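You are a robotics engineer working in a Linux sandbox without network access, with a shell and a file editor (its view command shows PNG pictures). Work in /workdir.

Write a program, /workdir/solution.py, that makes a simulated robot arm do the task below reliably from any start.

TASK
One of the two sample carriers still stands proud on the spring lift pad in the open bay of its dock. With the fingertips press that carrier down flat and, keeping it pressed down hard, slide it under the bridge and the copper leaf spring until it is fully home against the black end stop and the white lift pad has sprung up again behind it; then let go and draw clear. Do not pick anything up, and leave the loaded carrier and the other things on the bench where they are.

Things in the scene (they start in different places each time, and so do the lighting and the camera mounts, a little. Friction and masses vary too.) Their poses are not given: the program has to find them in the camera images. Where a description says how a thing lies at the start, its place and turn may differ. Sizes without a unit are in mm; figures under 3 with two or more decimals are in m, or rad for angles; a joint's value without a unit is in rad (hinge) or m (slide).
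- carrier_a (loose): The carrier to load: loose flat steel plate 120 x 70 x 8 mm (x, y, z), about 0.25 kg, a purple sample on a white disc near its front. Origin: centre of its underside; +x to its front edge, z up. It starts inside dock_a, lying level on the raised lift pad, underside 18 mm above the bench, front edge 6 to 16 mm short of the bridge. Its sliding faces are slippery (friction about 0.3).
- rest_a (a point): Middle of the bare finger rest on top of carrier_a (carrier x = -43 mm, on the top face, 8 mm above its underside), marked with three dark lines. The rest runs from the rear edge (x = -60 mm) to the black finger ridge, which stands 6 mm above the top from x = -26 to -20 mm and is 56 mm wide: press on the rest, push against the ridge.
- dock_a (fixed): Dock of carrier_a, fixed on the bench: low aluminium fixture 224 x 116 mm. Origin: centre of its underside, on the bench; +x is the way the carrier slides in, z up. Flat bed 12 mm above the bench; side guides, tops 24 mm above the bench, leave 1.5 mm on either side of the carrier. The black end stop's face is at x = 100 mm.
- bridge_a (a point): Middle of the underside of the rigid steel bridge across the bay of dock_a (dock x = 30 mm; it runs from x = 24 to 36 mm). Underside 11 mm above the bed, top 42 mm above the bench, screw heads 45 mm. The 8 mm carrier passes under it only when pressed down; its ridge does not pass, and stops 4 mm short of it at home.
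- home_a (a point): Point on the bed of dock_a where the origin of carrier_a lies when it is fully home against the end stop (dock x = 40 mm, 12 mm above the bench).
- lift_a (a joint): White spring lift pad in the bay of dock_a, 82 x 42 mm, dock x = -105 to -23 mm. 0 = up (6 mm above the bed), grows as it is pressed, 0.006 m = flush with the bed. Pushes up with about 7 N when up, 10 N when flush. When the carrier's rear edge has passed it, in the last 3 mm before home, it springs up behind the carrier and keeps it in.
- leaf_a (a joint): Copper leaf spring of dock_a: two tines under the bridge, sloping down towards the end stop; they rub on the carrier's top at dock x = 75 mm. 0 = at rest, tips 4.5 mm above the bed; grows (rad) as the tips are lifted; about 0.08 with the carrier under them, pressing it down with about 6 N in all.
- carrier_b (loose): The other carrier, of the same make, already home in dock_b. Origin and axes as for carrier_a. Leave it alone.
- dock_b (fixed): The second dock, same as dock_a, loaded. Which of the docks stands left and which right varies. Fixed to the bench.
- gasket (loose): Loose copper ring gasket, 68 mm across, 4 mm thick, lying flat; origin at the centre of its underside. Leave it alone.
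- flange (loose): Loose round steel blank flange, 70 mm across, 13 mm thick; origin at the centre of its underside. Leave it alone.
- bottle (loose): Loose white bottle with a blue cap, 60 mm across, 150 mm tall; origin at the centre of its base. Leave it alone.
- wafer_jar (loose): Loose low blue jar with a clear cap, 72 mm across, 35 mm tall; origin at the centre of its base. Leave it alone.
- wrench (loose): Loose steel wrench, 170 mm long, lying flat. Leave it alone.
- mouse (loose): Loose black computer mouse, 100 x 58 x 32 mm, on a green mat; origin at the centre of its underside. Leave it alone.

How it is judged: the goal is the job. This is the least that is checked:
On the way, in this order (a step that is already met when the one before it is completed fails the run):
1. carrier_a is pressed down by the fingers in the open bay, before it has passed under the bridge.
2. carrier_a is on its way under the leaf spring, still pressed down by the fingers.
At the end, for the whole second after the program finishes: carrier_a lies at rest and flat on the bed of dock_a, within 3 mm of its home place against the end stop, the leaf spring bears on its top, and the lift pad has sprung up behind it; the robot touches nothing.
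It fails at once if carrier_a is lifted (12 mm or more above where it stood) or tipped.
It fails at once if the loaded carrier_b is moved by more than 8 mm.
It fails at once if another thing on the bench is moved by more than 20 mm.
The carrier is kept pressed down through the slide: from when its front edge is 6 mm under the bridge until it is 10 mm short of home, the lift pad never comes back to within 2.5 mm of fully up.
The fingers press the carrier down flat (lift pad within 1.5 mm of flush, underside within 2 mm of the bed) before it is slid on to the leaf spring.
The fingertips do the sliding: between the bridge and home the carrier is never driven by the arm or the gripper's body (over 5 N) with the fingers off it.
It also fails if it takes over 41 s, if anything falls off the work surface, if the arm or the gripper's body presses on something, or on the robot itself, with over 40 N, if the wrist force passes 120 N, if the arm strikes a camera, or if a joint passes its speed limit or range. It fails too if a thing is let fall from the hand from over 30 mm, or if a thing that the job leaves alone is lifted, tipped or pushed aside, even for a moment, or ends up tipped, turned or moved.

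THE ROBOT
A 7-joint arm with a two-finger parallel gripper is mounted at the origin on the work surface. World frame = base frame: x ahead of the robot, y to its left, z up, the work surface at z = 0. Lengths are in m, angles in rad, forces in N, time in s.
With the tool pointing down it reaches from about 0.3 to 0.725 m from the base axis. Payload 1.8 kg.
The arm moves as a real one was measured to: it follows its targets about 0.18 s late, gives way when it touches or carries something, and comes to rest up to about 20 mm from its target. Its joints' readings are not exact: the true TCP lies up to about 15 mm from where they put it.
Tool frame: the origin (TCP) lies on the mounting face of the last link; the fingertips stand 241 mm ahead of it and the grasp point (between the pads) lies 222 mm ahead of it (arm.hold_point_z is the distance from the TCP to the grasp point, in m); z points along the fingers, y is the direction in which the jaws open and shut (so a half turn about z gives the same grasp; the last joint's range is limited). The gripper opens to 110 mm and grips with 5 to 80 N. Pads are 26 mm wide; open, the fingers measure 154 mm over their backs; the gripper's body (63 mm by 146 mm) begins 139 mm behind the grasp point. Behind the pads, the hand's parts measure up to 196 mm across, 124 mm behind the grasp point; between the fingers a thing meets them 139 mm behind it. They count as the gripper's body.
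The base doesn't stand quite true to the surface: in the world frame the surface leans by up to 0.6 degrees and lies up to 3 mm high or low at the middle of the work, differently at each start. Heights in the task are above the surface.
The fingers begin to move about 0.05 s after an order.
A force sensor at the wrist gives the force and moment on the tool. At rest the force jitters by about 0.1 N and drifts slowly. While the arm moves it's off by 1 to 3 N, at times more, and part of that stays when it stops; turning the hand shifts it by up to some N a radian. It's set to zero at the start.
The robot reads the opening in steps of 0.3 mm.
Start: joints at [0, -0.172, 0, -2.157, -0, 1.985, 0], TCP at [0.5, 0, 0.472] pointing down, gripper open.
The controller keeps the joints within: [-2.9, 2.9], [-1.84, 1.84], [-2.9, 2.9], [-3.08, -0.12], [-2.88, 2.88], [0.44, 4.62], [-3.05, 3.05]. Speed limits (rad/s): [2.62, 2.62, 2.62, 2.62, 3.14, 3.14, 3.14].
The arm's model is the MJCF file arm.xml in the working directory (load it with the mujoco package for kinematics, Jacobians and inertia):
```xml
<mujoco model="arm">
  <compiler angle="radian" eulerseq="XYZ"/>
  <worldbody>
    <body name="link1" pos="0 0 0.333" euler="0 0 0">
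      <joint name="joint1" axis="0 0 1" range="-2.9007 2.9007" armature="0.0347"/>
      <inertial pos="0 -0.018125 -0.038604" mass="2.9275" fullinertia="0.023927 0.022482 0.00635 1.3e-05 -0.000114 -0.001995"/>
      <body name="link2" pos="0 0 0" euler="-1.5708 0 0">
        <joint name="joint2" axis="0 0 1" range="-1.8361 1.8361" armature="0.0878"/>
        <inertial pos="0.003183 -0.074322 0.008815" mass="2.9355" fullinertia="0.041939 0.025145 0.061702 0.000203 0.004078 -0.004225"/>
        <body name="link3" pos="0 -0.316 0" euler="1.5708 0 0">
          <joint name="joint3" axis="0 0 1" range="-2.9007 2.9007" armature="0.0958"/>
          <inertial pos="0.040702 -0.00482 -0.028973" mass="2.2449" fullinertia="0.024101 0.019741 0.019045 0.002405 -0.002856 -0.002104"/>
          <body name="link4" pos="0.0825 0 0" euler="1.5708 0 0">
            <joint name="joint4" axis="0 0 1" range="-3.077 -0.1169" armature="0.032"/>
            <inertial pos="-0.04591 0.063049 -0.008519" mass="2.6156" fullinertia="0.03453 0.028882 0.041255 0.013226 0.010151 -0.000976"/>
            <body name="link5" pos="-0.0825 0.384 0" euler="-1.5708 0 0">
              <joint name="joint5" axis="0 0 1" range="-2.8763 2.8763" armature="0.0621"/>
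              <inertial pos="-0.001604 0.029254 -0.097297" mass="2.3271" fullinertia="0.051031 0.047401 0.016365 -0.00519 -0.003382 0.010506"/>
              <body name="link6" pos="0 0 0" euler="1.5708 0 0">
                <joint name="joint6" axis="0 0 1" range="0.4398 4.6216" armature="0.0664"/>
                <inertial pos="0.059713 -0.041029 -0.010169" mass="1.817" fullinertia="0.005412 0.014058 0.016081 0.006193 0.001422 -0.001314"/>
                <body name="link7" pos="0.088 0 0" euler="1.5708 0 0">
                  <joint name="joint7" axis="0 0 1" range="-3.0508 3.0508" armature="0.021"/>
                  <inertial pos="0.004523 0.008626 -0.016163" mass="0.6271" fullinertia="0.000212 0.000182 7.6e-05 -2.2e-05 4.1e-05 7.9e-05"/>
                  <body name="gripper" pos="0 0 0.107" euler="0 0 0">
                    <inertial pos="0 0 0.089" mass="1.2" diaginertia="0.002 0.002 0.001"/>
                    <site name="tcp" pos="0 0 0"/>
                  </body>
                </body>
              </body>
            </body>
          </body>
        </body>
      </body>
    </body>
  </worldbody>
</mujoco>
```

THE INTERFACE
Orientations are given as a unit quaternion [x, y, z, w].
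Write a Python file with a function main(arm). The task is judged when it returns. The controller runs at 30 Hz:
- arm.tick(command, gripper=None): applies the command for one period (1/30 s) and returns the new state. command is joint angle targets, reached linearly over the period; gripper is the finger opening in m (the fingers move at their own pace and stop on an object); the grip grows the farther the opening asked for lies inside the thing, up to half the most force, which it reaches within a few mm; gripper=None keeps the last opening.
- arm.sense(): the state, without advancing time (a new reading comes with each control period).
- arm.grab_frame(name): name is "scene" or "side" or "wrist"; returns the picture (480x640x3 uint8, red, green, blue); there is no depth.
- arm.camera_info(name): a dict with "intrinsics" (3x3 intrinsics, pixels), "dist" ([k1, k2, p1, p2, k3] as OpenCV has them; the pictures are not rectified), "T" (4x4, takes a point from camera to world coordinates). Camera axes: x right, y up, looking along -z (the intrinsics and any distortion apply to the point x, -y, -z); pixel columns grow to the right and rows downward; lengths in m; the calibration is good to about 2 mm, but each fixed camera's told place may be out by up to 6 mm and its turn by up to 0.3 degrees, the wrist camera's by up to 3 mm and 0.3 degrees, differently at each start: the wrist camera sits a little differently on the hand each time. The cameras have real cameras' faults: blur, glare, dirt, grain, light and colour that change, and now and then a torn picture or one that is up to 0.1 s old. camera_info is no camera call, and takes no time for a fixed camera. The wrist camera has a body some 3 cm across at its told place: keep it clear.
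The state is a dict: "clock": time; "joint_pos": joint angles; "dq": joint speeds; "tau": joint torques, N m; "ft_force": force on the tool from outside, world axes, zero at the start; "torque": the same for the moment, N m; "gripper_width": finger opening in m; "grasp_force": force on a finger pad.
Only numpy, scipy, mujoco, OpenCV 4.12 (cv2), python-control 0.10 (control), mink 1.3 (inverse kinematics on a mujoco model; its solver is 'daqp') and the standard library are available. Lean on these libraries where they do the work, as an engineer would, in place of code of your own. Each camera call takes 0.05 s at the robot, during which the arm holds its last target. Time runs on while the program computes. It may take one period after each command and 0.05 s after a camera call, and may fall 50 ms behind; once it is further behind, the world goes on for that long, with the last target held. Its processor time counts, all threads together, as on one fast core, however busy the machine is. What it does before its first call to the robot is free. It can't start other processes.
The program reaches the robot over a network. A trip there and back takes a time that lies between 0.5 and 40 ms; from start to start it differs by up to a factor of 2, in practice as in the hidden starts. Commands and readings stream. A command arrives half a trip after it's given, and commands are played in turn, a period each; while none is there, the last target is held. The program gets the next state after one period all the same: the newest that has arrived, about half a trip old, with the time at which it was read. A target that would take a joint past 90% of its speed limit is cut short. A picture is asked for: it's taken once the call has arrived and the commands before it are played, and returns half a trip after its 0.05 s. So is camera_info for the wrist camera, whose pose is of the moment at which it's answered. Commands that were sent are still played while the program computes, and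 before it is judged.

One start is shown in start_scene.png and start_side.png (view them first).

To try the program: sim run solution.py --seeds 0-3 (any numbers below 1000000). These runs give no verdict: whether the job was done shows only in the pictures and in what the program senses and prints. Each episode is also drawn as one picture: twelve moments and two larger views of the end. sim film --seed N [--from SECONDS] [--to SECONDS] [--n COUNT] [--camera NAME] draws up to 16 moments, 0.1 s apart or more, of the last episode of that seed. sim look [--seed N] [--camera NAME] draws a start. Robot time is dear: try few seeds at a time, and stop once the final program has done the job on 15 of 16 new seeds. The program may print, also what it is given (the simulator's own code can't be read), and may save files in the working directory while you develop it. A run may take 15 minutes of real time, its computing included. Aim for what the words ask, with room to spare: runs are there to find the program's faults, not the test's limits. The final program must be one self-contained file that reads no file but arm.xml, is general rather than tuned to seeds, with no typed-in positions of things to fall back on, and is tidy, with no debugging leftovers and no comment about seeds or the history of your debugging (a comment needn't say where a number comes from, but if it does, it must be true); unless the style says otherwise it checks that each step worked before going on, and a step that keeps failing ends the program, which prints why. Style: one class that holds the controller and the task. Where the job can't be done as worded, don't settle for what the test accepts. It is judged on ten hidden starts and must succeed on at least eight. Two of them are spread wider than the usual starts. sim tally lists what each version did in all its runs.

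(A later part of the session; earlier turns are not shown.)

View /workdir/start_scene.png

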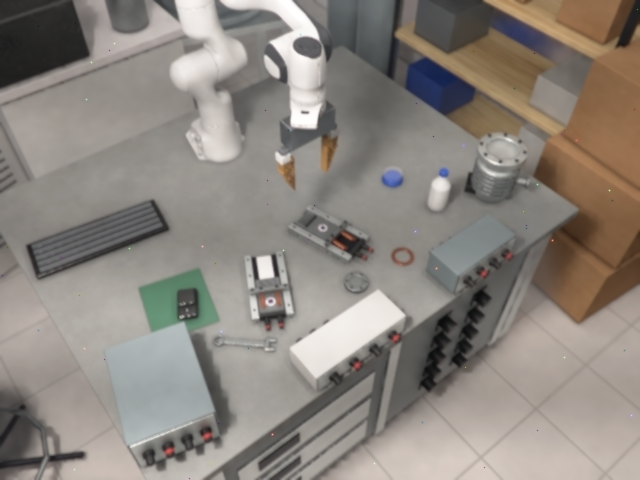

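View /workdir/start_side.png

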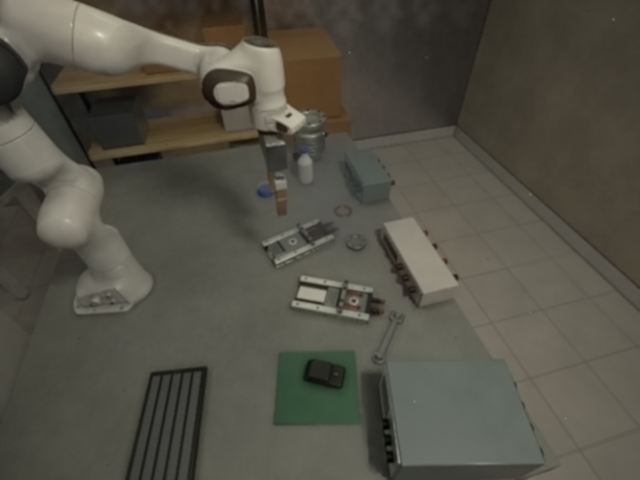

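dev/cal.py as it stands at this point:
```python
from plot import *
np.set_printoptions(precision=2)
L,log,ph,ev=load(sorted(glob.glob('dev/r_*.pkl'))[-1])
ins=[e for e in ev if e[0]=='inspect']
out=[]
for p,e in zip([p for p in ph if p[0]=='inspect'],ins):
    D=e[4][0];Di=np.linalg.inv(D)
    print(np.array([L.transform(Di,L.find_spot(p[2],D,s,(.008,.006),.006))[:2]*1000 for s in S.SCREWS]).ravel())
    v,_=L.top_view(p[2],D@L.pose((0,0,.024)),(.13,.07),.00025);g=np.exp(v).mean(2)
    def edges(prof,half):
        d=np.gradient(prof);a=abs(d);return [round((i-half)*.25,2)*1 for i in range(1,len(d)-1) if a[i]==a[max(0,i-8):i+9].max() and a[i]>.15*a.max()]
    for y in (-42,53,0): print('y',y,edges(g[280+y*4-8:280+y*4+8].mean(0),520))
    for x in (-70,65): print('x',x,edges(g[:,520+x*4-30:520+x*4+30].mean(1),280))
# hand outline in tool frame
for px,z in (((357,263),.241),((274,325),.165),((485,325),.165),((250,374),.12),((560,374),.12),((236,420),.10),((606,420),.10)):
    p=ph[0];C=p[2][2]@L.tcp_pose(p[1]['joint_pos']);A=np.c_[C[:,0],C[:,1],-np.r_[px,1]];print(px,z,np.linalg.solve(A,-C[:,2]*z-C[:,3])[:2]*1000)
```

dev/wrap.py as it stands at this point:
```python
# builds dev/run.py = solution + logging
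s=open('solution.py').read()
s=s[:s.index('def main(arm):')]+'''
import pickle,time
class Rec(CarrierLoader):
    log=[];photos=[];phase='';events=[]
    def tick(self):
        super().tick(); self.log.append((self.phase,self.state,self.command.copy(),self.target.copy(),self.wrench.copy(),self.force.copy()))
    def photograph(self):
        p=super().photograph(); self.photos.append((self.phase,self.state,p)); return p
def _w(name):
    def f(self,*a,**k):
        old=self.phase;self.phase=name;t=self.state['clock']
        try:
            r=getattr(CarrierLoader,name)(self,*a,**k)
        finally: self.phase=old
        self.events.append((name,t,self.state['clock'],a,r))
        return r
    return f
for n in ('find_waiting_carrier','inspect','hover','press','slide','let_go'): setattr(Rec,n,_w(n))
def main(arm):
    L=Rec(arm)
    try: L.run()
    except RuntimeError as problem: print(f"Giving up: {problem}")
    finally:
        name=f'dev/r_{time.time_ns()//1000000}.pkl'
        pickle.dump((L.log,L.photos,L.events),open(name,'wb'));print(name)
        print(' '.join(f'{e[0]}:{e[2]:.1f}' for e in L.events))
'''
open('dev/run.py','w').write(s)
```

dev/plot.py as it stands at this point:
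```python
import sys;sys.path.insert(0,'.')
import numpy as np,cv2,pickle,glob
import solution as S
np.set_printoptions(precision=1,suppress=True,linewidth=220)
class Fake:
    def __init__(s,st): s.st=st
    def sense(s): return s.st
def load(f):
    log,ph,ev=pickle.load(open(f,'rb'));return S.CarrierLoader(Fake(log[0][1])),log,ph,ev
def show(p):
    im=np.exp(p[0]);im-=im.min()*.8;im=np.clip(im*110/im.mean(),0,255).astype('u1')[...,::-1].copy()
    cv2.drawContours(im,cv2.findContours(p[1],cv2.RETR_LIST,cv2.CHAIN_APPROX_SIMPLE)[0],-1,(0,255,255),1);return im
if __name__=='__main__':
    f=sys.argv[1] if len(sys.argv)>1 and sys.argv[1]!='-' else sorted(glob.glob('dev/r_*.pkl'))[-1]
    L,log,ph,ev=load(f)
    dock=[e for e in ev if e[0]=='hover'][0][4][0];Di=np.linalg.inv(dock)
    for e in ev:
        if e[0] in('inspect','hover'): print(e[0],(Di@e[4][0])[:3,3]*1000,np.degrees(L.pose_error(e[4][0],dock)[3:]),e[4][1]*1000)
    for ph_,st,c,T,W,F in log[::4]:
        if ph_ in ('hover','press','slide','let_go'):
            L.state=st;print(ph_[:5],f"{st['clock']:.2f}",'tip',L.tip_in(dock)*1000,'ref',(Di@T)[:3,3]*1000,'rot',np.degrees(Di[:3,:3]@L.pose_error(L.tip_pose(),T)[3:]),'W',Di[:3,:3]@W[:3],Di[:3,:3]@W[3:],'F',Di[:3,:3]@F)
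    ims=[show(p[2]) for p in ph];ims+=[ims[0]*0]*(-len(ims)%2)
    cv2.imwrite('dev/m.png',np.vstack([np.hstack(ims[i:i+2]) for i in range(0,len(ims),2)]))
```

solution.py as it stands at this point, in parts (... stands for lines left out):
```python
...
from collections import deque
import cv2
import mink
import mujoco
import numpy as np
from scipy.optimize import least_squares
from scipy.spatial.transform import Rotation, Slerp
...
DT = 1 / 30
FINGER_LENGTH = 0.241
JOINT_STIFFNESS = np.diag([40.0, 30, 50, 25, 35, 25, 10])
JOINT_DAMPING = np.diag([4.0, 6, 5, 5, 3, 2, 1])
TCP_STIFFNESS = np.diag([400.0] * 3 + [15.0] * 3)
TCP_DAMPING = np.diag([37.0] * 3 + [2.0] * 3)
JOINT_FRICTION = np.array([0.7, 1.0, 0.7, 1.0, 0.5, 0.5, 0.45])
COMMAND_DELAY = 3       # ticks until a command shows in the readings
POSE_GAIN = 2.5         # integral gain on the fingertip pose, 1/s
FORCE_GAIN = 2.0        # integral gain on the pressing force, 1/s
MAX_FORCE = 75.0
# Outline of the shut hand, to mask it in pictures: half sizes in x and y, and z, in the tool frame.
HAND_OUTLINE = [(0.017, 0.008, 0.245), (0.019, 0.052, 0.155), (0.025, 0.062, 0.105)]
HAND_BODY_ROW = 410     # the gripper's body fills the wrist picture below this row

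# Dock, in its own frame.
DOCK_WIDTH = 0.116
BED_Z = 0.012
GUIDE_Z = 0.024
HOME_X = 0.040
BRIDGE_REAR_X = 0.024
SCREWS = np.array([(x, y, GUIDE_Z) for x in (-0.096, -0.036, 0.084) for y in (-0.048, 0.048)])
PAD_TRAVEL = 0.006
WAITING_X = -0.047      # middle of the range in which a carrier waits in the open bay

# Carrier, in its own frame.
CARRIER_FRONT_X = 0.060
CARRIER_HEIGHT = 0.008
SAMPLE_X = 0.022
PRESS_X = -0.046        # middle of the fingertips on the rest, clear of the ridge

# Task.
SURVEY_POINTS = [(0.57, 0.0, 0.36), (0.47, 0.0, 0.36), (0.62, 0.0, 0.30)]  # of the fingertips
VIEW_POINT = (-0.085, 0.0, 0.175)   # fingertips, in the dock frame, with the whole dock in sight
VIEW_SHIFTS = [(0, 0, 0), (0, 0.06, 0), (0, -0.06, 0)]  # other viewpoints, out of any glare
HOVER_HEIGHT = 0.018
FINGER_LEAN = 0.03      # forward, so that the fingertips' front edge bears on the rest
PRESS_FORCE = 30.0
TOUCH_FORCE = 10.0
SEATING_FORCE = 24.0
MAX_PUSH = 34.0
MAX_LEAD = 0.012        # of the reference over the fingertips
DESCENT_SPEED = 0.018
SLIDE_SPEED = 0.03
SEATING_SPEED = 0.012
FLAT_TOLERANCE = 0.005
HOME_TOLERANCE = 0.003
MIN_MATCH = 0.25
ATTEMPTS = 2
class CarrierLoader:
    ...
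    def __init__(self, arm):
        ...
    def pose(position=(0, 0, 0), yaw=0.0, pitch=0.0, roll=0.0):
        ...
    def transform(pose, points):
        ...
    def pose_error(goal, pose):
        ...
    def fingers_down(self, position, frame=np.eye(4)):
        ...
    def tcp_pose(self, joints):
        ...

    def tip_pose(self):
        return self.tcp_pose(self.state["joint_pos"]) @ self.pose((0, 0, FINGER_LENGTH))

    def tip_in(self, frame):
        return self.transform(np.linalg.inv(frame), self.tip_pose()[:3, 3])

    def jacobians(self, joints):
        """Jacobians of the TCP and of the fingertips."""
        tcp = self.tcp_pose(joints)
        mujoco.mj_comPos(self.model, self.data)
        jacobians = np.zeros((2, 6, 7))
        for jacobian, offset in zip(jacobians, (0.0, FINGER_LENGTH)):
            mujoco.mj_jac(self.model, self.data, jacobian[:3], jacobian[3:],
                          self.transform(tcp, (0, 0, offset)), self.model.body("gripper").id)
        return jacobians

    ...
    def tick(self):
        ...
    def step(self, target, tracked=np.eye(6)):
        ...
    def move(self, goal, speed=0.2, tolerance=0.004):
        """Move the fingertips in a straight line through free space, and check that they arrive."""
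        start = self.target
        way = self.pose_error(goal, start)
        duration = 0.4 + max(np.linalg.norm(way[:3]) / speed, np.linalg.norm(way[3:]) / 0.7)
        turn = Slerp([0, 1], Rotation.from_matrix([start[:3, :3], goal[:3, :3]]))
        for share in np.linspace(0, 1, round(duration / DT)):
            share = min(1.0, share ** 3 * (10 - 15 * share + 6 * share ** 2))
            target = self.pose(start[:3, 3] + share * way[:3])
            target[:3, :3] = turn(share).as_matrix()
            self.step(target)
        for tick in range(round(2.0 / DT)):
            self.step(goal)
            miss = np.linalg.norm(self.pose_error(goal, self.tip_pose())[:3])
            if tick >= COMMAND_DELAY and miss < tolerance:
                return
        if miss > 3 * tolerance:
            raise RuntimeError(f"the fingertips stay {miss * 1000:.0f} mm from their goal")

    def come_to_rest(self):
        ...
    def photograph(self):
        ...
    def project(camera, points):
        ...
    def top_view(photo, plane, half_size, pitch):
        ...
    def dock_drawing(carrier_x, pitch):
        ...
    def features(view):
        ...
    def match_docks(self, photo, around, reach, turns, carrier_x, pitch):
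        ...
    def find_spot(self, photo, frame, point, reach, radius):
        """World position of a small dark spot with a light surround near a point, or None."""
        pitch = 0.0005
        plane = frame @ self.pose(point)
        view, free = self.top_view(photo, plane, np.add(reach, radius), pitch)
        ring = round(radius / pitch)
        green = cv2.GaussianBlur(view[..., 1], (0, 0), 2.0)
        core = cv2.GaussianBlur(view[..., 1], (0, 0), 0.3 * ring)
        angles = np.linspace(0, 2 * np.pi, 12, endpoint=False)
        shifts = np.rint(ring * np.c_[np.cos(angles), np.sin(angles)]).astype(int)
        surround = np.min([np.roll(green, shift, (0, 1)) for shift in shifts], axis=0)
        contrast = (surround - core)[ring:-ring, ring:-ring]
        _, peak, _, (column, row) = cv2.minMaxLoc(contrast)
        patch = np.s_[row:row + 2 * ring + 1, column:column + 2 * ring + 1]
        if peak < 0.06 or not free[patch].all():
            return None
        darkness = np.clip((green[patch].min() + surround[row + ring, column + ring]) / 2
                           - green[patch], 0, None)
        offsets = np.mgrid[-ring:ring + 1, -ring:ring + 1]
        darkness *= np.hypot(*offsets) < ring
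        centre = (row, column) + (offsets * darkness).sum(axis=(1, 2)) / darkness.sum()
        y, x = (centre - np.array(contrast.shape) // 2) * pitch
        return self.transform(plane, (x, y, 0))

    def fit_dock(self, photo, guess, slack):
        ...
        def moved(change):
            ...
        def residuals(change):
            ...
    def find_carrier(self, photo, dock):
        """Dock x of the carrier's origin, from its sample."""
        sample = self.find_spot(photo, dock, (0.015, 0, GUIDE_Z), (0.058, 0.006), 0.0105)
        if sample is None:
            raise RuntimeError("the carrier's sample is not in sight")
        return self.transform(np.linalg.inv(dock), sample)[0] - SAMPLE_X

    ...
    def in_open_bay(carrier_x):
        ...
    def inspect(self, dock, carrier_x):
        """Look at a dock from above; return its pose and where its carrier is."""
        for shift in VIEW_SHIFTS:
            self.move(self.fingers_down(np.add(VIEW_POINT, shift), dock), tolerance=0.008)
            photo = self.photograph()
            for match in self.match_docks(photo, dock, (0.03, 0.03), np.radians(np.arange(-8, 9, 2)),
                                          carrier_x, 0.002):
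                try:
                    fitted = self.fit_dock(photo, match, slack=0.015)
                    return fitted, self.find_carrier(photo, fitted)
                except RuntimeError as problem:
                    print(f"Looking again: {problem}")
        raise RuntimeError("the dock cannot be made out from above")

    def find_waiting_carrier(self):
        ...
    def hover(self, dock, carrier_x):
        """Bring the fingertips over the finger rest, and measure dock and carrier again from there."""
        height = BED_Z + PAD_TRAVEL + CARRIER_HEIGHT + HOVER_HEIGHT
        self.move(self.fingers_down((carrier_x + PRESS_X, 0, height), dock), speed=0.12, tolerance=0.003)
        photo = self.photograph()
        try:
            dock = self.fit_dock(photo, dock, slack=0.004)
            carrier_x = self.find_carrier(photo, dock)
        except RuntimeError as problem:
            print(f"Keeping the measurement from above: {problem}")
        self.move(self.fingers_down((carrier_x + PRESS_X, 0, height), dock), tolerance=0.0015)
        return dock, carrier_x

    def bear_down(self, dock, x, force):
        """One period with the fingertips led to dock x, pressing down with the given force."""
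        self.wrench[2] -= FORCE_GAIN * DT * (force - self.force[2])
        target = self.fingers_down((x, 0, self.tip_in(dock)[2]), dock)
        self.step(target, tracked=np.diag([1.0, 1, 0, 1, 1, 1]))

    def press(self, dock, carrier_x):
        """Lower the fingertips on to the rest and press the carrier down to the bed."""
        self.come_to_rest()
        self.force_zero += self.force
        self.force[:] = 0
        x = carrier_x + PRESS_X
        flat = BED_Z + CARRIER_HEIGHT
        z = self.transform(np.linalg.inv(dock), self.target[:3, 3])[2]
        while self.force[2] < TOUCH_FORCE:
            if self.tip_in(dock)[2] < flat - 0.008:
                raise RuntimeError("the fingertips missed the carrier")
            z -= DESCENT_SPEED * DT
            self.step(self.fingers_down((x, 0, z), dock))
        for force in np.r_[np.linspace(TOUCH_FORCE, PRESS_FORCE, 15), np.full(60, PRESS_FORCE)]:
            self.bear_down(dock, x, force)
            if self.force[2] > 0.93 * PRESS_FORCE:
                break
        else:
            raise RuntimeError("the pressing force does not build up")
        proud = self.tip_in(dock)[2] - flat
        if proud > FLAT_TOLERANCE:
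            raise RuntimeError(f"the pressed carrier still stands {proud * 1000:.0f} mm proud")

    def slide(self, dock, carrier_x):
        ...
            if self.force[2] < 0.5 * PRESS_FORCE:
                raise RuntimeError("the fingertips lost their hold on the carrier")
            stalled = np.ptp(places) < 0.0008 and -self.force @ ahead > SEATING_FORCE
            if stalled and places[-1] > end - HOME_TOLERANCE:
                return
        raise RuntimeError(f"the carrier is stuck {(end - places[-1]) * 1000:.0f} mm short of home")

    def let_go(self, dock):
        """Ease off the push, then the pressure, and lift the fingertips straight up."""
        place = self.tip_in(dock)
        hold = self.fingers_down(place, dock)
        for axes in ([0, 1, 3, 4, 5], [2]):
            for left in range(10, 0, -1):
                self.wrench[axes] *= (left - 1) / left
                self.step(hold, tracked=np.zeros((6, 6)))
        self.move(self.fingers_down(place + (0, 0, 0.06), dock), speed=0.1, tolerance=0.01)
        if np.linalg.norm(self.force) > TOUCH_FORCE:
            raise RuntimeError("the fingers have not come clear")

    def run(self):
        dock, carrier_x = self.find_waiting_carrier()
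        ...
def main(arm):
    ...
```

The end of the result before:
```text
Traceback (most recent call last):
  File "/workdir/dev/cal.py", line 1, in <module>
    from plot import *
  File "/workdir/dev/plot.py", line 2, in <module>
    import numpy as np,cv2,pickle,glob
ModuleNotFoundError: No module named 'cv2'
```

```bash
cd /workdir; python dev/cal.py
```

```text
[-96.12 -47.54 -96.21  47.46 -36.15 -47.56 -36.13  47.52  84.24 -47.66  84.3   47.7 ]
y -42 [-127.0, -112.75, -33.0, 10.5, 22.25, 25.75, 36.25, 45.5, 82.75, 109.75]
y 53 [-114.0, 27.25, 37.5, 110.25]
y 0 [-119.75, -107.5, -98.0, -93.75, -90.25, -86.0, -82.25, -78.25, -75.5, -70.75, -63.75, -35.25, -28.25, -15.5, -8.75, 16.75, 23.0, 36.75, 111.75]
x -70 [-63.0, -57.0, -36.75, -28.5, 27.75, 34.5, 37.5, 58.5]
x 65 [-65.25, -57.5, -36.5, -27.0, -15.25, 16.25, 28.25, 36.25, 57.25]
[-96.18 -47.62 -96.18  47.53 -36.13 -47.6  -36.06  47.59  84.25 -47.63  84.21  47.67]
y -42 [-126.75, -113.0, 11.0, 22.25, 26.5, 36.5, 44.0, 110.5]
y 53 [-114.0, 28.25, 38.5, 110.0]
y 0 [-120.25, -106.25, -23.25, -20.25, -15.0, -11.0, -6.75, -3.0, 1.0, 5.0, 13.25, 23.25, 36.5, 47.0, 54.0, 66.5, 73.5, 96.75]
x -70 [-63.5, -56.75, -36.0, -21.0, 21.5, 32.25, 36.5, 58.25]
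x 65 [-64.25, -57.5, -37.0, -33.5, -28.5, -11.75, -6.0, 7.5, 14.25, 37.25, 57.0]
(357, 263) 0.241 [10.41  2.1 ]
(274, 325) 0.165 [  5.51 -39.22]
(485, 325) 0.165 [ 5.48 45.57]
(250, 374) 0.12 [ 10.83 -41.36]
(560, 374) 0.12 [10.79 47.26]
(236, 420) 0.1 [ 10.88 -41.41]
(606, 420) 0.1 [10.84 45.76]
```

```bash
cd /workdir; python - <<'E'
s=open('solution.py').read()
def rep(a,b):
    global s
    assert s.count(a)==1,a
    s=s.replace(a,b)
rep("(-0.096, -0.036, 0.084) for y in (-0.048, 0.048)","(-0.095, -0.035, 0.085) for y in (-0.0473, 0.0473)")
rep("[(0.017, 0.008, 0.245), (0.019, 0.052, 0.155), (0.025, 0.062, 0.105)]","[(0.014, 0.005, 0.243), (0.012, 0.046, 0.16), (0.014, 0.05, 0.11)]")
rep("not free[patch].all()","not free[row + ring, column + ring]")
rep("(0.015, 0, GUIDE_Z)","(0.015, 0, SAMPLE_Z)")
rep("PAD_TRAVEL = 0.006\n","PAD_TRAVEL = 0.006\nSAMPLE_Z = 0.022        # of a carrier that lies on the bed\n")
rep("HOVER_HEIGHT = 0.018","HOVER_HEIGHT = 0.025")
rep("SEATING_FORCE = 24.0","SEATING_FORCE = 25.0")
a=s.index("    def move(");b=s.index("        for tick in range(round(2.0 / DT)):")
s=s[:a]+'''    def path(self, goal, duration):
        """Smooth straight path from the present target: a share of the way and a pose per period."""
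        start = self.target
        turn = Slerp([0, 1], Rotation.from_matrix([start[:3, :3], goal[:3, :3]]))
        for time in np.linspace(0, 1, round(duration / DT)):
            share = min(1.0, time ** 3 * (10 - 15 * time + 6 * time ** 2))
            target = start + share * (goal - start)
            target[:3, :3] = turn(share).as_matrix()
            yield share, target

    def move(self, goal, speed=0.2, tolerance=0.008):
        """Move the fingertips through free space, and check that they arrive."""
        way = self.pose_error(goal, self.target)
        duration = 0.5 + max(np.linalg.norm(way[:3]) / speed, np.linalg.norm(way[3:]) / 0.7)
        for _, target in self.path(goal, duration):
            self.step(target)
'''+s[b:]
rep("dock), tolerance=0.008)","dock))")
rep("speed=0.12, tolerance=0.003)","speed=0.08, tolerance=0.005)")
rep("tolerance=0.0015)","tolerance=0.003)")
rep('''        target = self.fingers_down((x, 0, self.tip_in(dock)[2]), dock)
        self.step(target, tracked=np.diag([1.0, 1, 0, 1, 1, 1]))''','''        target = self.fingers_down((x, 0, self.target_in(dock)[2]), dock)
        self.step(target, tracked=np.diag([1.0, 1, 0, 1, 1, 1]))''')
rep('''    def jacobians(''','''    def target_in(self, frame):
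        return self.transform(np.linalg.inv(frame), self.target[:3, 3])

    def jacobians(''')
rep("z = self.transform(np.linalg.inv(dock), self.target[:3, 3])[2]","z = self.target_in(dock)[2]")
a=s.index("    def let_go(");b=s.index("        if np.linalg.norm(self.force) > TOUCH_FORCE")
s=s[:a]+'''    def let_go(self, dock):
        """Ease off the push and the pressure, then lift the fingertips up and away from the bridge."""
        wrench = self.wrench
        for share, target in self.path(self.tip_pose(), 0.8):
            self.wrench = (1 - share) * wrench
            self.step(target, tracked=np.zeros((6, 6)))
        self.come_to_rest()
        self.move(self.fingers_down(self.tip_in(dock) + LIFT_OFF, dock), speed=0.07)
'''+s[b:]
rep("FINGER_LEAN =","LIFT_OFF = (-0.012, 0.0, 0.06)\nFINGER_LEAN =")
open('solution.py','w').write(s)
E
cat > dev/summ.py <<'E'
from plot import *
for f in sorted(glob.glob('dev/r_*.pkl'))[-int(sys.argv[1]):]:
    L,log,ph,ev=load(f)
    hv=[e for e in ev if e[0]=='hover']
    if not hv: print(f,'no hover');continue
    dock,cx=hv[0][4];Di=np.linalg.inv(dock);ins=[e for e in ev if e[0]=='inspect']
    P=[];F=[];T=[];N=[]
    for n,st,c,Tg,W,Fo in log:
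        L.state=st;P.append(L.tip_in(dock)*1000);F.append(Di[:3,:3]@Fo);T.append(st['clock']);N.append(n)
    P,F,T,N=map(np.array,(P,F,T,N));pr=N=='press';sl=N=='slide';lg=N=='let_go';ho=N=='hover'
    print(f[-10:-4],'dock',dock[:3,3]*1000,'yaw %.0f'%np.degrees(np.arctan2(dock[1,0],dock[0,0])),'view-hover',(Di@ins[0][4][0])[:3,3]*1000,'cx %.1f %.1f end %.1f'%(ins[0][4][1]*1000,cx*1000,ins[-1][4][1]*1000),'T %.1f'%T[-1],'hoverminz %.0f'%P[ho,2].min())
    if sl.any():
        i=np.flatnonzero(pr&(F[:,2]>3))[0];j=np.flatnonzero(sl)
        low=lg&(P[:,2]<48)
        print('    touch x-cx %.1f y %.1f z %.1f flat %.1f end'%(P[i,0]-cx*1000,P[i,1],P[i,2],P[j[0],2]),P[j[-1]],'Fz %.0f..%.0f Fx mid %.0f max %.0f |Fy| %.0f'%(F[sl,2].min(),F[sl,2].max(),-np.median(F[sl&(P[:,0]>-35)&(P[:,0]<-15),0]),-F[sl,0].min(),abs(F[sl,1]).max()),'slide z',np.ptp(P[sl,2]).round(1),'lift x',np.array([P[low,0].min(),P[low,0].max()]),'t slide %.1f'%np.ptp(T[sl]))
E
python dev/wrap.py; sim run dev/run.py --seeds 1-4; python dev/summ.py 4; python dev/plot.py | grep -v ^hover
```

```text
seed 1: ran (24.57 s, 0.43 s of it while the program computed)
  peaks (forces smoothed over 0.04 s; joint_speed as a share of its limit): {'wrist_N': 40.53, 'joint_speed': 0.43}
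  printed:
    The carrier is home, measured -0.4 mm from its place.
    dev/r_1799218931828.pkl
    inspect:5.0 find_waiting_carrier:5.0 hover:8.0 press:11.8 slide:18.5 let_go:20.9 inspect:23.2
seed 2: ran (24.68 s, 0.42 s of it while the program computed)
  peaks (forces smoothed over 0.04 s; joint_speed as a share of its limit): {'wrist_N': 39.36, 'joint_speed': 0.43}
  printed:
    The carrier is home, measured -0.6 mm from its place.
    dev/r_1799218932012.pkl
    inspect:5.0 find_waiting_carrier:5.0 hover:8.2 press:12.0 slide:18.6 let_go:21.1 inspect:23.3
seed 3: ran (24.79 s, 0.38 s of it while the program computed)
  peaks (forces smoothed over 0.04 s; joint_speed as a share of its limit): {'wrist_N': 40.74, 'joint_speed': 0.43}
  printed:
    The carrier is home, measured -1.0 mm from its place.
    dev/r_1799218933937.pkl
    inspect:5.2 find_waiting_carrier:5.2 hover:8.2 press:12.1 slide:18.7 let_go:21.2 inspect:23.5
seed 4: ran (23.72 s, 0.49 s of it while the program computed)
  peaks (forces smoothed over 0.04 s; joint_speed as a share of its limit): {'wrist_N': 40.42, 'joint_speed': 0.43}
  printed:
    The carrier is home, measured -0.8 mm from its place.
    dev/r_1799218930732.pkl
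    inspect:4.8 find_waiting_carrier:4.8 hover:7.9 press:11.6 slide:17.5 let_go:20.0 inspect:22.3
seed 1 drawn, picture: /workdir/pics/film_7_1.png
seed 2 drawn, picture: /workdir/pics/film_7_2.png
seed 3 drawn, picture: /workdir/pics/film_7_3.png
seed 4 drawn, picture: /workdir/pics/film_7_4.png
4 run
930732 dock [559.  107.3   8.9] yaw -15 view-hover [ 0.5 -2.   0.3] cx -46.8 -47.0 end 39.2 T 22.3 hoverminz 51
    touch x-cx -46.1 y -0.0 z 26.8 flat 19.1 end [ 2.6 -0.2 19.3] Fz 26..34 Fx mid 15 max 25 |Fy| 1 slide z 0.6 lift x [-3.2  2.7] t slide 5.9
931828 dock [ 648.1 -157.3    8.7] yaw 15 view-hover [-1.6 -1.9 -0.2] cx -51.8 -51.9 end 39.6 T 23.2 hoverminz 50
    touch x-cx -45.5 y -0.1 z 24.3 flat 16.6 end [ 4.7 -0.2 17.2] Fz 26..33 Fx mid 15 max 25 |Fy| 2 slide z 0.9 lift x [-0.7  4.8] t slide 6.6
932012 dock [651.2 205.8  10. ] yaw -15 view-hover [ 1.2 -2.4  0.6] cx -45.8 -45.7 end 39.4 T 23.3 hoverminz 51
    touch x-cx -45.3 y 0.0 z 25.2 flat 17.3 end [ 5.3 -0.4 17.6] Fz 27..32 Fx mid 13 max 25 |Fy| 2 slide z 0.6 lift x [-0.8  5.4] t slide 6.6
933937 dock [ 630.2 -205.6    7.1] yaw 2 view-hover [-1.3 -1.9  0.4] cx -51.2 -51.1 end 39.0 T 23.5 hoverminz 51
    touch x-cx -45.4 y -0.3 z 22.8 flat 15.1 end [ 3.1 -0.3 16.7] Fz 27..33 Fx mid 12 max 26 |Fy| 2 slide z 1.9 lift x [-1.5  3.2] t slide 6.6
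inspect [-1.3 -1.9  0.4] [ 0.1  0.3 -0.1] -51.18515782947139
inspect [-1.1 -1.9  0.4] [-0.1 -0.1 -0.1] 39.04819361008973
press 8.30 tip [-96.    0.   52.3] ref [-97.1   0.   51. ] rot [-0. -0.  0.] W [-1.9 -0.3  4.1] [ 1.  -0.9  0.1] F [-0.2 -0.  -0.1]
press 8.43 tip [-96.2  -0.5  52.3] ref [-97.1   0.   51. ] rot [-0. -0. -0.] W [-1.9 -0.3  4.1] [ 1.  -0.9  0.1] F [-0.1 -0.3 -0.1]
press 8.57 tip [-96.3  -0.7  52.3] ref [-97.1   0.   49.2] rot [-0. -0. -0.] W [-2.  -0.3  4. ] [ 0.9 -0.9  0.1] F [-0.   0.1 -0.2]
press 8.70 tip [-96.6  -0.4  51.1] ref [-97.1  -0.   46.8] rot [-0.  -0.1 -0. ] W [-2.2 -0.2  3.5] [ 0.9 -1.   0.1] F [-0.   0.2  0.1]
press 8.83 tip [-97.5   0.1  48.5] ref [-97.1  -0.   44.4] rot [-0.  -0.1 -0. ] W [-2.  -0.2  2.9] [ 0.9 -1.   0.1] F [-0.4  0.5  0.2]
press 8.97 tip [-98.1   0.4  45. ] ref [-97.1   0.   42. ] rot [-0. -0.  0.] W [-1.6 -0.4  2.4] [ 1.  -0.9  0.1] F [ 0.3  0.  -0.3]
press 9.10 tip [-98.2   0.3  41.4] ref [-97.1  -0.   39.6] rot [-0.1  0.   0. ] W [-1.2 -0.6  2.1] [ 1.1 -0.8  0.1] F [ 0.5  0.5 -0.2]
press 9.23 tip [-98.1   0.   38. ] ref [-97.1   0.   37.2] rot [-0.1  0.   0. ] W [-0.9 -0.8  2. ] [ 1.2 -0.7  0.1] F [ 0.1  0.3 -0.3]
press 9.37 tip [-97.9  -0.1  35.2] ref [-97.1  -0.   34.8] rot [-0.1  0.1  0. ] W [-0.6 -0.9  2.1] [ 1.3 -0.6  0.1] F [-0.3  0.2 -0. ]
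press 9.50 tip [-97.6  -0.1  32.9] ref [-97.1  -0.   32.4] rot [-0.1  0.1 -0. ] W [-0.5 -1.   2.3] [ 1.4 -0.6  0.1] F [ 0.  -0.1  0.3]
press 9.63 tip [-97.3  -0.1  30.9] ref [-97.1  -0.   30. ] rot [-0.1  0.  -0.1] W [-0.5 -1.   2.4] [ 1.4 -0.6  0.1] F [-0.2  0.2  0.2]
press 9.77 tip [-97.1  -0.1  28.9] ref [-97.1  -0.   27.6] rot [-0.   0.  -0.1] W [-0.5 -1.1  2.4] [ 1.5 -0.6  0.1] F [0.1 0.2 0.3]
press 9.90 tip [-96.8  -0.2  26.7] ref [-97.1  -0.   25.2] rot [-0.   0.  -0.1] W [-0.5 -1.1  2.4] [ 1.5 -0.7  0.2] F [-0.   0.2  0.2]
press 10.03 tip [-96.6  -0.2  24.3] ref [-97.1  -0.   22.8] rot [-0.   0.  -0.1] W [-0.7 -1.1  2.3] [ 1.5 -0.7  0.2] F [-0.1  0.4 -0.3]
press 10.17 tip [-96.5  -0.3  22.8] ref [-97.1  -0.   20.4] rot [-0.   0.  -0.1] W [-0.8 -1.1  2.2] [ 1.5 -0.8  0.2] F [-0.8  0.7  3.1]
press 10.30 tip [-96.5  -0.3  22.8] ref [-97.1  -0.   18. ] rot [-0.   0.  -0.1] W [-1.  -1.   1.8] [ 1.5 -0.9  0.2] F [-1.1  0.4  4. ]
press 10.43 tip [-96.5  -0.3  22.5] ref [-97.1  -0.   15.6] rot [-0.  -0.  -0.1] W [-1.1 -1.   0.9] [ 1.5 -1.   0.2] F [-1.4  0.7  4. ]
press 10.57 tip [-96.5  -0.2  20.8] ref [-97.1  -0.   13.2] rot [-0.  -0.1 -0.1] W [-1.2 -1.  -0.4] [ 1.5 -1.2  0.3] F [-1.3  0.8  5. ]
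press 10.70 tip [-96.5  -0.2  18. ] ref [-97.1  -0.   10.8] rot [-0.1 -0.1 -0.1] W [-1.  -1.1 -1.6] [ 1.5 -1.3  0.3] F [-1.4  0.6  5.9]
press 10.83 tip [-96.4  -0.2  16.3] ref [-97.1  -0.    9. ] rot [-0.1 -0.2 -0.1] W [-0.9 -1.2 -2.5] [ 1.6 -1.3  0.3] F [-2.9  1.4 11.7]
press 10.97 tip [-96.3  -0.2  16.3] ref [-97.1  -0.    9. ] rot [-0.1 -0.2 -0.1] W [-0.8 -1.2 -2.9] [ 1.6 -1.2  0.3] F [-3.   1.4 12.1]
press 11.10 tip [-96.3  -0.2  16.3] ref [-97.1  -0.    9. ] rot [-0.1 -0.2 -0.1] W [-0.8 -1.3 -4.9] [ 1.6 -1.1  0.4] F [-3.1  1.4 11.9]
press 11.23 tip [-96.5  -0.2  16.2] ref [-97.1  -0.    9. ] rot [-0.  -0.2 -0.1] W [-0.7 -1.3 -8.3] [ 1.7 -1.   0.4] F [-2.7  1.1 12.5]
press 11.37 tip [-96.7  -0.1  16. ] ref [-97.1  -0.    9. ] rot [-0.  -0.1 -0.2] W [ -0.6  -1.3 -12.8] [ 1.7 -0.9  0.4] F [-1.6  0.7 14. ]
press 11.50 tip [-96.9   0.   15.7] ref [-97.1  -0.    9. ] rot [-0.  -0.1 -0.2] W [ -0.5  -1.4 -16.7] [ 1.7 -0.8  0.4] F [-1.   0.4 17.5]
press 11.63 tip [-97.    0.1  15.5] ref [-97.1  -0.    9. ] rot [ 0.  -0.1 -0.2] W [ -0.4  -1.4 -19.7] [ 1.7 -0.7  0.4] F [-0.8  0.1 21.2]
press 11.77 tip [-97.1   0.1  15.3] ref [-97.1  -0.    9. ] rot [ 0.  -0.1 -0.2] W [ -0.3  -1.4 -21.8] [ 1.7 -0.7  0.4] F [-0.6 -0.1 23.8]
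press 11.90 tip [-97.1   0.1  15.2] ref [-97.1  -0.    9. ] rot [ 0.  -0.1 -0.2] W [ -0.2  -1.5 -23.2] [ 1.8 -0.6  0.5] F [-0.6 -0.2 25.7]
press 12.03 tip [-97.2   0.2  15.1] ref [-97.1  -0.    9. ] rot [ 0.  -0.1 -0.2] W [ -0.   -1.5 -24.2] [ 1.8 -0.5  0.5] F [-0.4 -0.2 27.1]
slide 12.17 tip [-97.2   0.2  15.1] ref [-97.   0.   9.] rot [ 0.  -0.1 -0.2] W [  0.1  -1.5 -24.9] [ 1.7 -0.4  0.5] F [-0.4 -0.3 28.1]
slide 12.30 tip [-97.1   0.2  14.9] ref [-95.6  -0.    9. ] rot [ 0.  -0.1 -0.2] W [  0.3  -1.6 -25.2] [ 1.7 -0.4  0.5] F [-1.3 -0.2 30.3]
slide 12.43 tip [-97.    0.2  14.9] ref [-92.6  -0.    9. ] rot [ 0.1  0.1 -0.2] W [  0.7  -1.7 -24.9] [ 1.8 -0.2  0.5] F [-2.7 -0.3 31.8]
slide 12.57 tip [-96.8   0.2  15. ] ref [-88.6  -0.    9. ] rot [ 0.2  0.4 -0.1] W [  1.6  -1.8 -24.4] [1.8 0.  0.5] F [-4.4 -0.8 32.3]
slide 12.70 tip [-96.6   0.2  15. ] ref [-84.7  -0.    9. ] rot [ 0.4  0.9 -0.1] W [  2.8  -1.8 -23.8] [1.7 0.2 0.6] F [-6.4 -1.2 32.4]
slide 12.83 tip [-96.5   0.   15.1] ref [-84.5  -0.    9. ] rot [ 0.6  1.3 -0.1] W [  4.1  -1.6 -23.2] [1.5 0.3 0.5] F [-7.8 -0.9 32.7]
slide 12.97 tip [-96.5   0.1  15.1] ref [-84.4   0.    9. ] rot [ 0.6  1.3 -0.1] W [  5.2  -1.2 -22.5] [1.3 0.3 0.5] F [-8.4 -0.6 32.6]
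slide 13.10 tip [-96.3   0.1  15.1] ref [-84.4  -0.    9. ] rot [ 0.6  1.3 -0.1] W [  6.4  -0.9 -21.9] [1.  0.2 0.5] F [-9.  -1.  32.2]
slide 13.23 tip [-94.7   0.4  15.4] ref [-83.4  -0.    9. ] rot [ 0.5  1.1 -0. ] W [  7.5  -0.6 -21.8] [0.8 0.2 0.5] F [-8.1 -1.4 27.4]
slide 13.37 tip [-89.8   1.2  15.4] ref [-79.9  -0.    9. ] rot [0.4 0.9 0.2] W [  8.5  -0.4 -22.6] [0.6 0.2 0.5] F [-8.4 -1.3 28. ]
slide 13.50 tip [-81.2   1.6  15.4] ref [-75.9   0.    9. ] rot [0.3 0.5 0.6] W [  9.1  -0.4 -23.2] [0.5 0.2 0.5] F [-7.4 -0.1 28.1]
slide 13.63 tip [-73.    1.6  15.5] ref [-71.9   0.    9. ] rot [0.2 0.1 0.9] W [  9.   -0.3 -23.8] [0.3 0.1 0.4] F [-8.2 -0.3 28.2]
slide 13.77 tip [-67.1   1.1  15.5] ref [-67.9  -0.    9. ] rot [ 0.1 -0.2  0.9] W [  8.6  -0.3 -24.1] [ 0.2 -0.   0.2] F [-8.6 -0.3 30. ]
slide 13.90 tip [-62.4   0.6  15.5] ref [-63.9  -0.    9. ] rot [-0.  -0.4  0.8] W [  8.2  -0.2 -24.1] [ 0.1 -0.1  0.1] F [-8.5  0.1 30. ]
slide 14.03 tip [-58.3   0.1  15.5] ref [-59.9   0.    9. ] rot [-0.1 -0.6  0.5] W [  8.   -0.3 -24.1] [0.1 0.  0. ] F [-9.   0.9 30.6]
slide 14.17 tip [-54.9  -0.2  15.5] ref [-55.9   0.    9. ] rot [-0.1 -0.6  0.3] W [  8.1  -0.4 -23.9] [ 0.1  0.3 -0.1] F [-8.9  0.7 30.5]
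slide 14.30 tip [-52.2  -0.3  15.5] ref [-51.9  -0.    9. ] rot [-0.1 -0.4  0.1] W [  8.4  -0.5 -23.9] [ 0.1  0.6 -0.1] F [-8.5  0.6 30.4]
slide 14.43 tip [-49.4  -0.4  15.5] ref [-47.9  -0.    9. ] rot [ 0.  -0.2 -0. ] W [  8.8  -0.6 -23.8] [ 0.1  0.8 -0.1] F [-8.5  0.4 30.9]
slide 14.57 tip [-48.8  -0.4  15.6] ref [-43.9   0.    9. ] rot [ 0.2  0.2 -0.1] W [  9.1  -0.5 -23.5] [ 0.1  1.  -0.1] F [-10.2  -0.3  31.2]
slide 14.70 tip [-48.3  -0.4  15.6] ref [-39.9  -0.    9. ] rot [ 0.3  0.7 -0.2] W [  9.6  -0.3 -23.2] [-0.   1.  -0.1] F [-11.5  -0.2  31.5]
slide 14.83 tip [-47.3  -0.3  15.7] ref [-35.9  -0.    9. ] rot [ 0.5  1.  -0.2] W [ 10.4  -0.  -22.8] [-0.2  1.  -0.1] F [-12.7  -0.4  31.3]
slide 14.97 tip [-43.1  -0.1  15.8] ref [-32.5  -0.    9. ] rot [ 0.4  0.9 -0.2] W [ 11.4   0.3 -22.6] [-0.5  1.  -0.1] F [-12.8  -0.1  30.8]
slide 15.10 tip [-37.    0.1  15.8] ref [-28.5  -0.    9. ] rot [ 0.3  0.6 -0.2] W [ 12.2   0.5 -22.6] [-0.6  1.  -0.1] F [-12.4  -0.4  30.2]
slide 15.23 tip [-29.6   0.3  15.9] ref [-24.6   0.    9. ] rot [ 0.2  0.3 -0.1] W [ 12.9   0.6 -22.6] [-0.8  1.1 -0.1] F [-12.9  -0.3  30.4]
slide 15.37 tip [-22.9   0.3  16. ] ref [-21.1  -0.    9. ] rot [ 0.1 -0.  -0.1] W [ 13.3   0.6 -22.7] [-0.8  1.2 -0.1] F [-11.6   0.   29.7]
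slide 15.50 tip [-17.    0.2  16. ] ref [-18.3  -0.    9. ] rot [-0.  -0.3  0. ] W [ 13.2   0.6 -22.9] [-0.8  1.2 -0.1] F [-11.2   0.2  29.6]
slide 15.63 tip [-13.3   0.   16. ] ref [-16.1   0.    9. ] rot [-0.1 -0.4  0.1] W [ 12.8   0.6 -23. ] [-0.8  1.2 -0.1] F [-11.    0.1  29.8]
slide 15.77 tip [-11.5  -0.1  16. ] ref [-14.2   0.    9. ] rot [-0.1 -0.4  0.1] W [ 12.4   0.6 -23. ] [-0.8  1.2 -0.1] F [-10.9   0.1  29.9]
slide 15.90 tip [-10.9  -0.1  16. ] ref [-12.6  -0.    9. ] rot [-0.  -0.2  0.2] W [ 12.    0.7 -23.1] [-0.8  1.1 -0.1] F [-11.3   0.1  30. ]
slide 16.03 tip [-10.6  -0.2  16. ] ref [-11.  -0.   9.] rot [-0.  -0.1  0.2] W [ 11.7   0.7 -23.1] [-0.8  1.1 -0.1] F [-11.3  -0.   30.1]
slide 16.17 tip [-10.2  -0.2  16. ] ref [-9.4 -0.   9. ] rot [-0.  -0.   0.1] W [ 11.6   0.7 -23.1] [-0.9  1.1 -0.1] F [-11.3   0.1  30.1]
slide 16.30 tip [-9.3 -0.2 16. ] ref [-7.8  0.   9. ] rot [-0.   0.1  0.1] W [ 11.7   0.7 -23.1] [-0.9  1.1 -0.1] F [-11.3  -0.   30.7]
slide 16.43 tip [-7.8 -0.4 16.1] ref [-6.2 -0.   9. ] rot [-0.   0.1  0.1] W [ 11.8   0.7 -23. ] [-0.9  1.1 -0.2] F [-11.7  -0.   30.3]
slide 16.57 tip [-6.2 -0.4 16.1] ref [-4.6  0.   9. ] rot [-0.   0.1  0. ] W [ 12.    0.7 -22.9] [-0.8  1.2 -0.2] F [-11.5  -0.   30.3]
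slide 16.70 tip [-5.8 -0.4 16.1] ref [-3. -0.  9.] rot [-0.   0.3  0. ] W [ 12.1   0.8 -22.9] [-0.8  1.2 -0.2] F [-12.3  -0.   30.5]
slide 16.83 tip [-5.7 -0.4 16.1] ref [-1.4  0.   9. ] rot [0.  0.4 0. ] W [ 12.4   0.8 -22.8] [-0.8  1.2 -0.2] F [-12.8   0.1  30.2]
slide 16.97 tip [-5.6 -0.4 16.1] ref [ 0.2 -0.   9. ] rot [0.  0.6 0. ] W [ 12.7   0.8 -22.8] [-0.8  1.1 -0.2] F [-13.6   0.1  30.5]
slide 17.10 tip [-5.5 -0.4 16.2] ref [ 1.8 -0.   9. ] rot [0.1 0.8 0. ] W [ 13.3   0.8 -22.6] [-0.8  1.1 -0.2] F [-14.5   0.1  30.7]
slide 17.23 tip [-5.3 -0.4 16.2] ref [ 3.4 -0.   9. ] rot [0.1 1.  0. ] W [ 14.    0.9 -22.5] [-0.8  1.  -0.2] F [-15.3  -0.   30.7]
slide 17.37 tip [-4.1 -0.4 16.3] ref [ 5. -0.  9.] rot [0.1 1.  0. ] W [ 14.8   0.9 -22.4] [-0.8  1.  -0.2] F [-15.1  -0.5  29.5]
slide 17.50 tip [ 0.1 -0.3 16.3] ref [ 6.6 -0.   9. ] rot [0.  0.8 0. ] W [ 15.5   0.9 -22.7] [-0.8  1.  -0.2] F [-14.8  -0.5  28.9]
slide 17.63 tip [ 1.8 -0.3 16.3] ref [ 8.2 -0.   9. ] rot [0.  0.8 0. ] W [ 15.8   0.9 -22.8] [-0.8  0.9 -0.2] F [-17.1  -0.2  30.6]
slide 17.77 tip [ 1.9 -0.3 16.4] ref [ 9.8 -0.   9. ] rot [0.1 0.9 0. ] W [ 16.3   0.9 -22.6] [-0.8  0.7 -0.2] F [-18.1  -0.   30.9]
slide 17.90 tip [ 2.1 -0.3 16.4] ref [11.4 -0.   9. ] rot [ 0.1  1.  -0. ] W [ 17.1   0.9 -22.4] [-0.7  0.7 -0.2] F [-19.6  -0.2  30.8]
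slide 18.03 tip [ 2.2 -0.3 16.5] ref [13. -0.  9.] rot [ 0.1  1.1 -0. ] W [ 18.2   0.9 -22.3] [-0.7  0.8 -0.2] F [-20.6  -0.2  31. ]
slide 18.17 tip [ 2.4 -0.3 16.5] ref [14.3 -0.   9. ] rot [ 0.2  1.3 -0. ] W [ 19.5   0.8 -22.1] [-0.7  0.9 -0.2] F [-22.   -0.3  31. ]
slide 18.30 tip [ 2.5 -0.4 16.6] ref [14.5 -0.   9. ] rot [0.2 1.4 0. ] W [ 20.8   0.8 -21.9] [-0.7  0.9 -0.2] F [-23.3   0.1  31. ]
slide 18.43 tip [ 2.5 -0.3 16.6] ref [14.5 -0.   9. ] rot [0.2 1.4 0. ] W [ 22.1   0.8 -21.7] [-0.7  0.9 -0.2] F [-23.6  -0.2  31.2]
slide 18.57 tip [ 2.7 -0.3 16.6] ref [14.6 -0.   9. ] rot [0.2 1.4 0. ] W [ 23.4   0.8 -21.6] [-0.7  0.9 -0.2] F [-23.7  -0.5  30.3]
slide 18.70 tip [ 3.  -0.3 16.8] ref [14.9 -0.   9. ] rot [0.2 1.4 0. ] W [ 24.8   0.8 -21.8] [-0.7  0.9 -0.2] F [-24.8  -0.4  28.3]
let_g 18.83 tip [ 3.2 -0.2 16.7] ref [14.9 -0.   9. ] rot [0.2 1.4 0.1] W [ 24.9   0.7 -21.8] [-0.7  0.9 -0.2] F [-27.   -0.2  29.9]
let_g 18.97 tip [ 3.2 -0.3 16.8] ref [13.6 -0.   9.9] rot [0.1 1.2 0.1] W [ 22.2   0.7 -19.4] [-0.6  0.8 -0.2] F [-27.2   0.2  30. ]
let_g 19.10 tip [ 2.8 -0.4 16.9] ref [10.5 -0.1 11.9] rot [0.1 0.9 0.1] W [ 15.6   0.5 -13.6] [-0.4  0.6 -0.1] F [-23.    0.5  26.2]
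let_g 19.23 tip [ 2.2 -0.4 17.2] ref [ 6.7 -0.2 14.4] rot [-0.   0.6  0.1] W [ 7.6  0.2 -6.6] [-0.2  0.3 -0.1] F [-15.6   0.1  18.3]
let_g 19.37 tip [ 1.6 -0.4 17.6] ref [ 4.  -0.2 16.2] rot [-0.1  0.3  0.1] W [ 1.8  0.1 -1.6] [-0.1  0.1 -0. ] F [-7.8 -0.4 10.3]
let_g 19.50 tip [ 1.2 -0.4 18. ] ref [ 3.2 -0.3 16.7] rot [-0.1  0.2  0.1] W [ 0.  0. -0.] [-0.  0. -0.] F [-2.9 -0.6  5.4]
let_g 19.63 tip [ 1.2 -0.4 18. ] ref [ 3.1 -0.3 16.7] rot [-0.1  0.2  0.1] W [0. 0. 0.] [0. 0. 0.] F [-1.9 -0.5  4.6]
let_g 19.77 tip [ 1.2 -0.4 18. ] ref [ 3.1 -0.3 16.8] rot [-0.1  0.2  0.1] W [ 0.3 -0.1 -0.2] [ 0.  0. -0.] F [-1.7 -0.5  4.5]
let_g 19.90 tip [ 1.2 -0.4 18. ] ref [ 2.8 -0.3 18.3] rot [-0.1  0.2  0.1] W [ 0.6 -0.2 -0.5] [ 0.1  0.1 -0. ] F [-1.9 -0.4  4.5]
let_g 20.03 tip [ 1.1 -0.4 18.4] ref [ 1.8 -0.3 22.7] rot [-0.1  0.3  0.1] W [ 0.7 -0.2 -0.6] [ 0.2  0.  -0. ] F [-1.  -0.3  2.7]
let_g 20.17 tip [ 0.5 -0.2 19.6] ref [ 0.1 -0.3 30.3] rot [-0.   0.5  0.1] W [ 0.4 -0.2 -0. ] [ 0.2 -0.1 -0. ] F [ 0.1  0.1 -0.3]
let_g 20.30 tip [-0.3  0.1 24.6] ref [-2.2 -0.3 40.4] rot [-0.   0.4  0.1] W [-0.4 -0.1  1.4] [ 0.2 -0.4 -0.1] F [-0.1  0.7 -1.2]
let_g 20.43 tip [-0.6  0.1 36.4] ref [-4.8 -0.3 51.6] rot [-0.1  0.1  0. ] W [-1.3 -0.   3.3] [ 0.3 -0.6 -0.1] F [-0.1 -0.1 -0.9]
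let_g 20.57 tip [-2.8  0.1 52.9] ref [-7.2 -0.4 62.1] rot [-0.1 -0.1 -0.1] W [-2.1 -0.1  4.8] [ 0.3 -0.7 -0. ] F [ 0.7 -0.   0.3]
let_g 20.70 tip [-6.1  0.4 69.2] ref [-9.1 -0.4 70.4] rot [-0.1 -0.2 -0.2] W [-2.5 -0.2  5.1] [ 0.4 -0.7 -0. ] F [-0.7 -0.5  0.1]
let_g 20.83 tip [-9.3  0.7 80.6] ref [-10.3  -0.4  75.7] rot [-0.1 -0.3 -0.3] W [-2.2 -0.5  4.4] [ 0.5 -0.6  0. ] F [-0.1 -0.2  0.5]
let_g 20.97 tip [-11.4   1.1  84.9] ref [-10.7  -0.4  77.8] rot [-0.  -0.3 -0.4] W [-1.3 -1.   3.1] [ 0.7 -0.3  0.1] F [0.1 0.4 0.8]
let_g 21.10 tip [-12.6   1.4  83.9] ref [-10.8  -0.4  78. ] rot [ 0.  -0.2 -0.4] W [-0.3 -1.6  1.9] [0.8 0.  0.1] F [-0.1  0.4  0.1]
```

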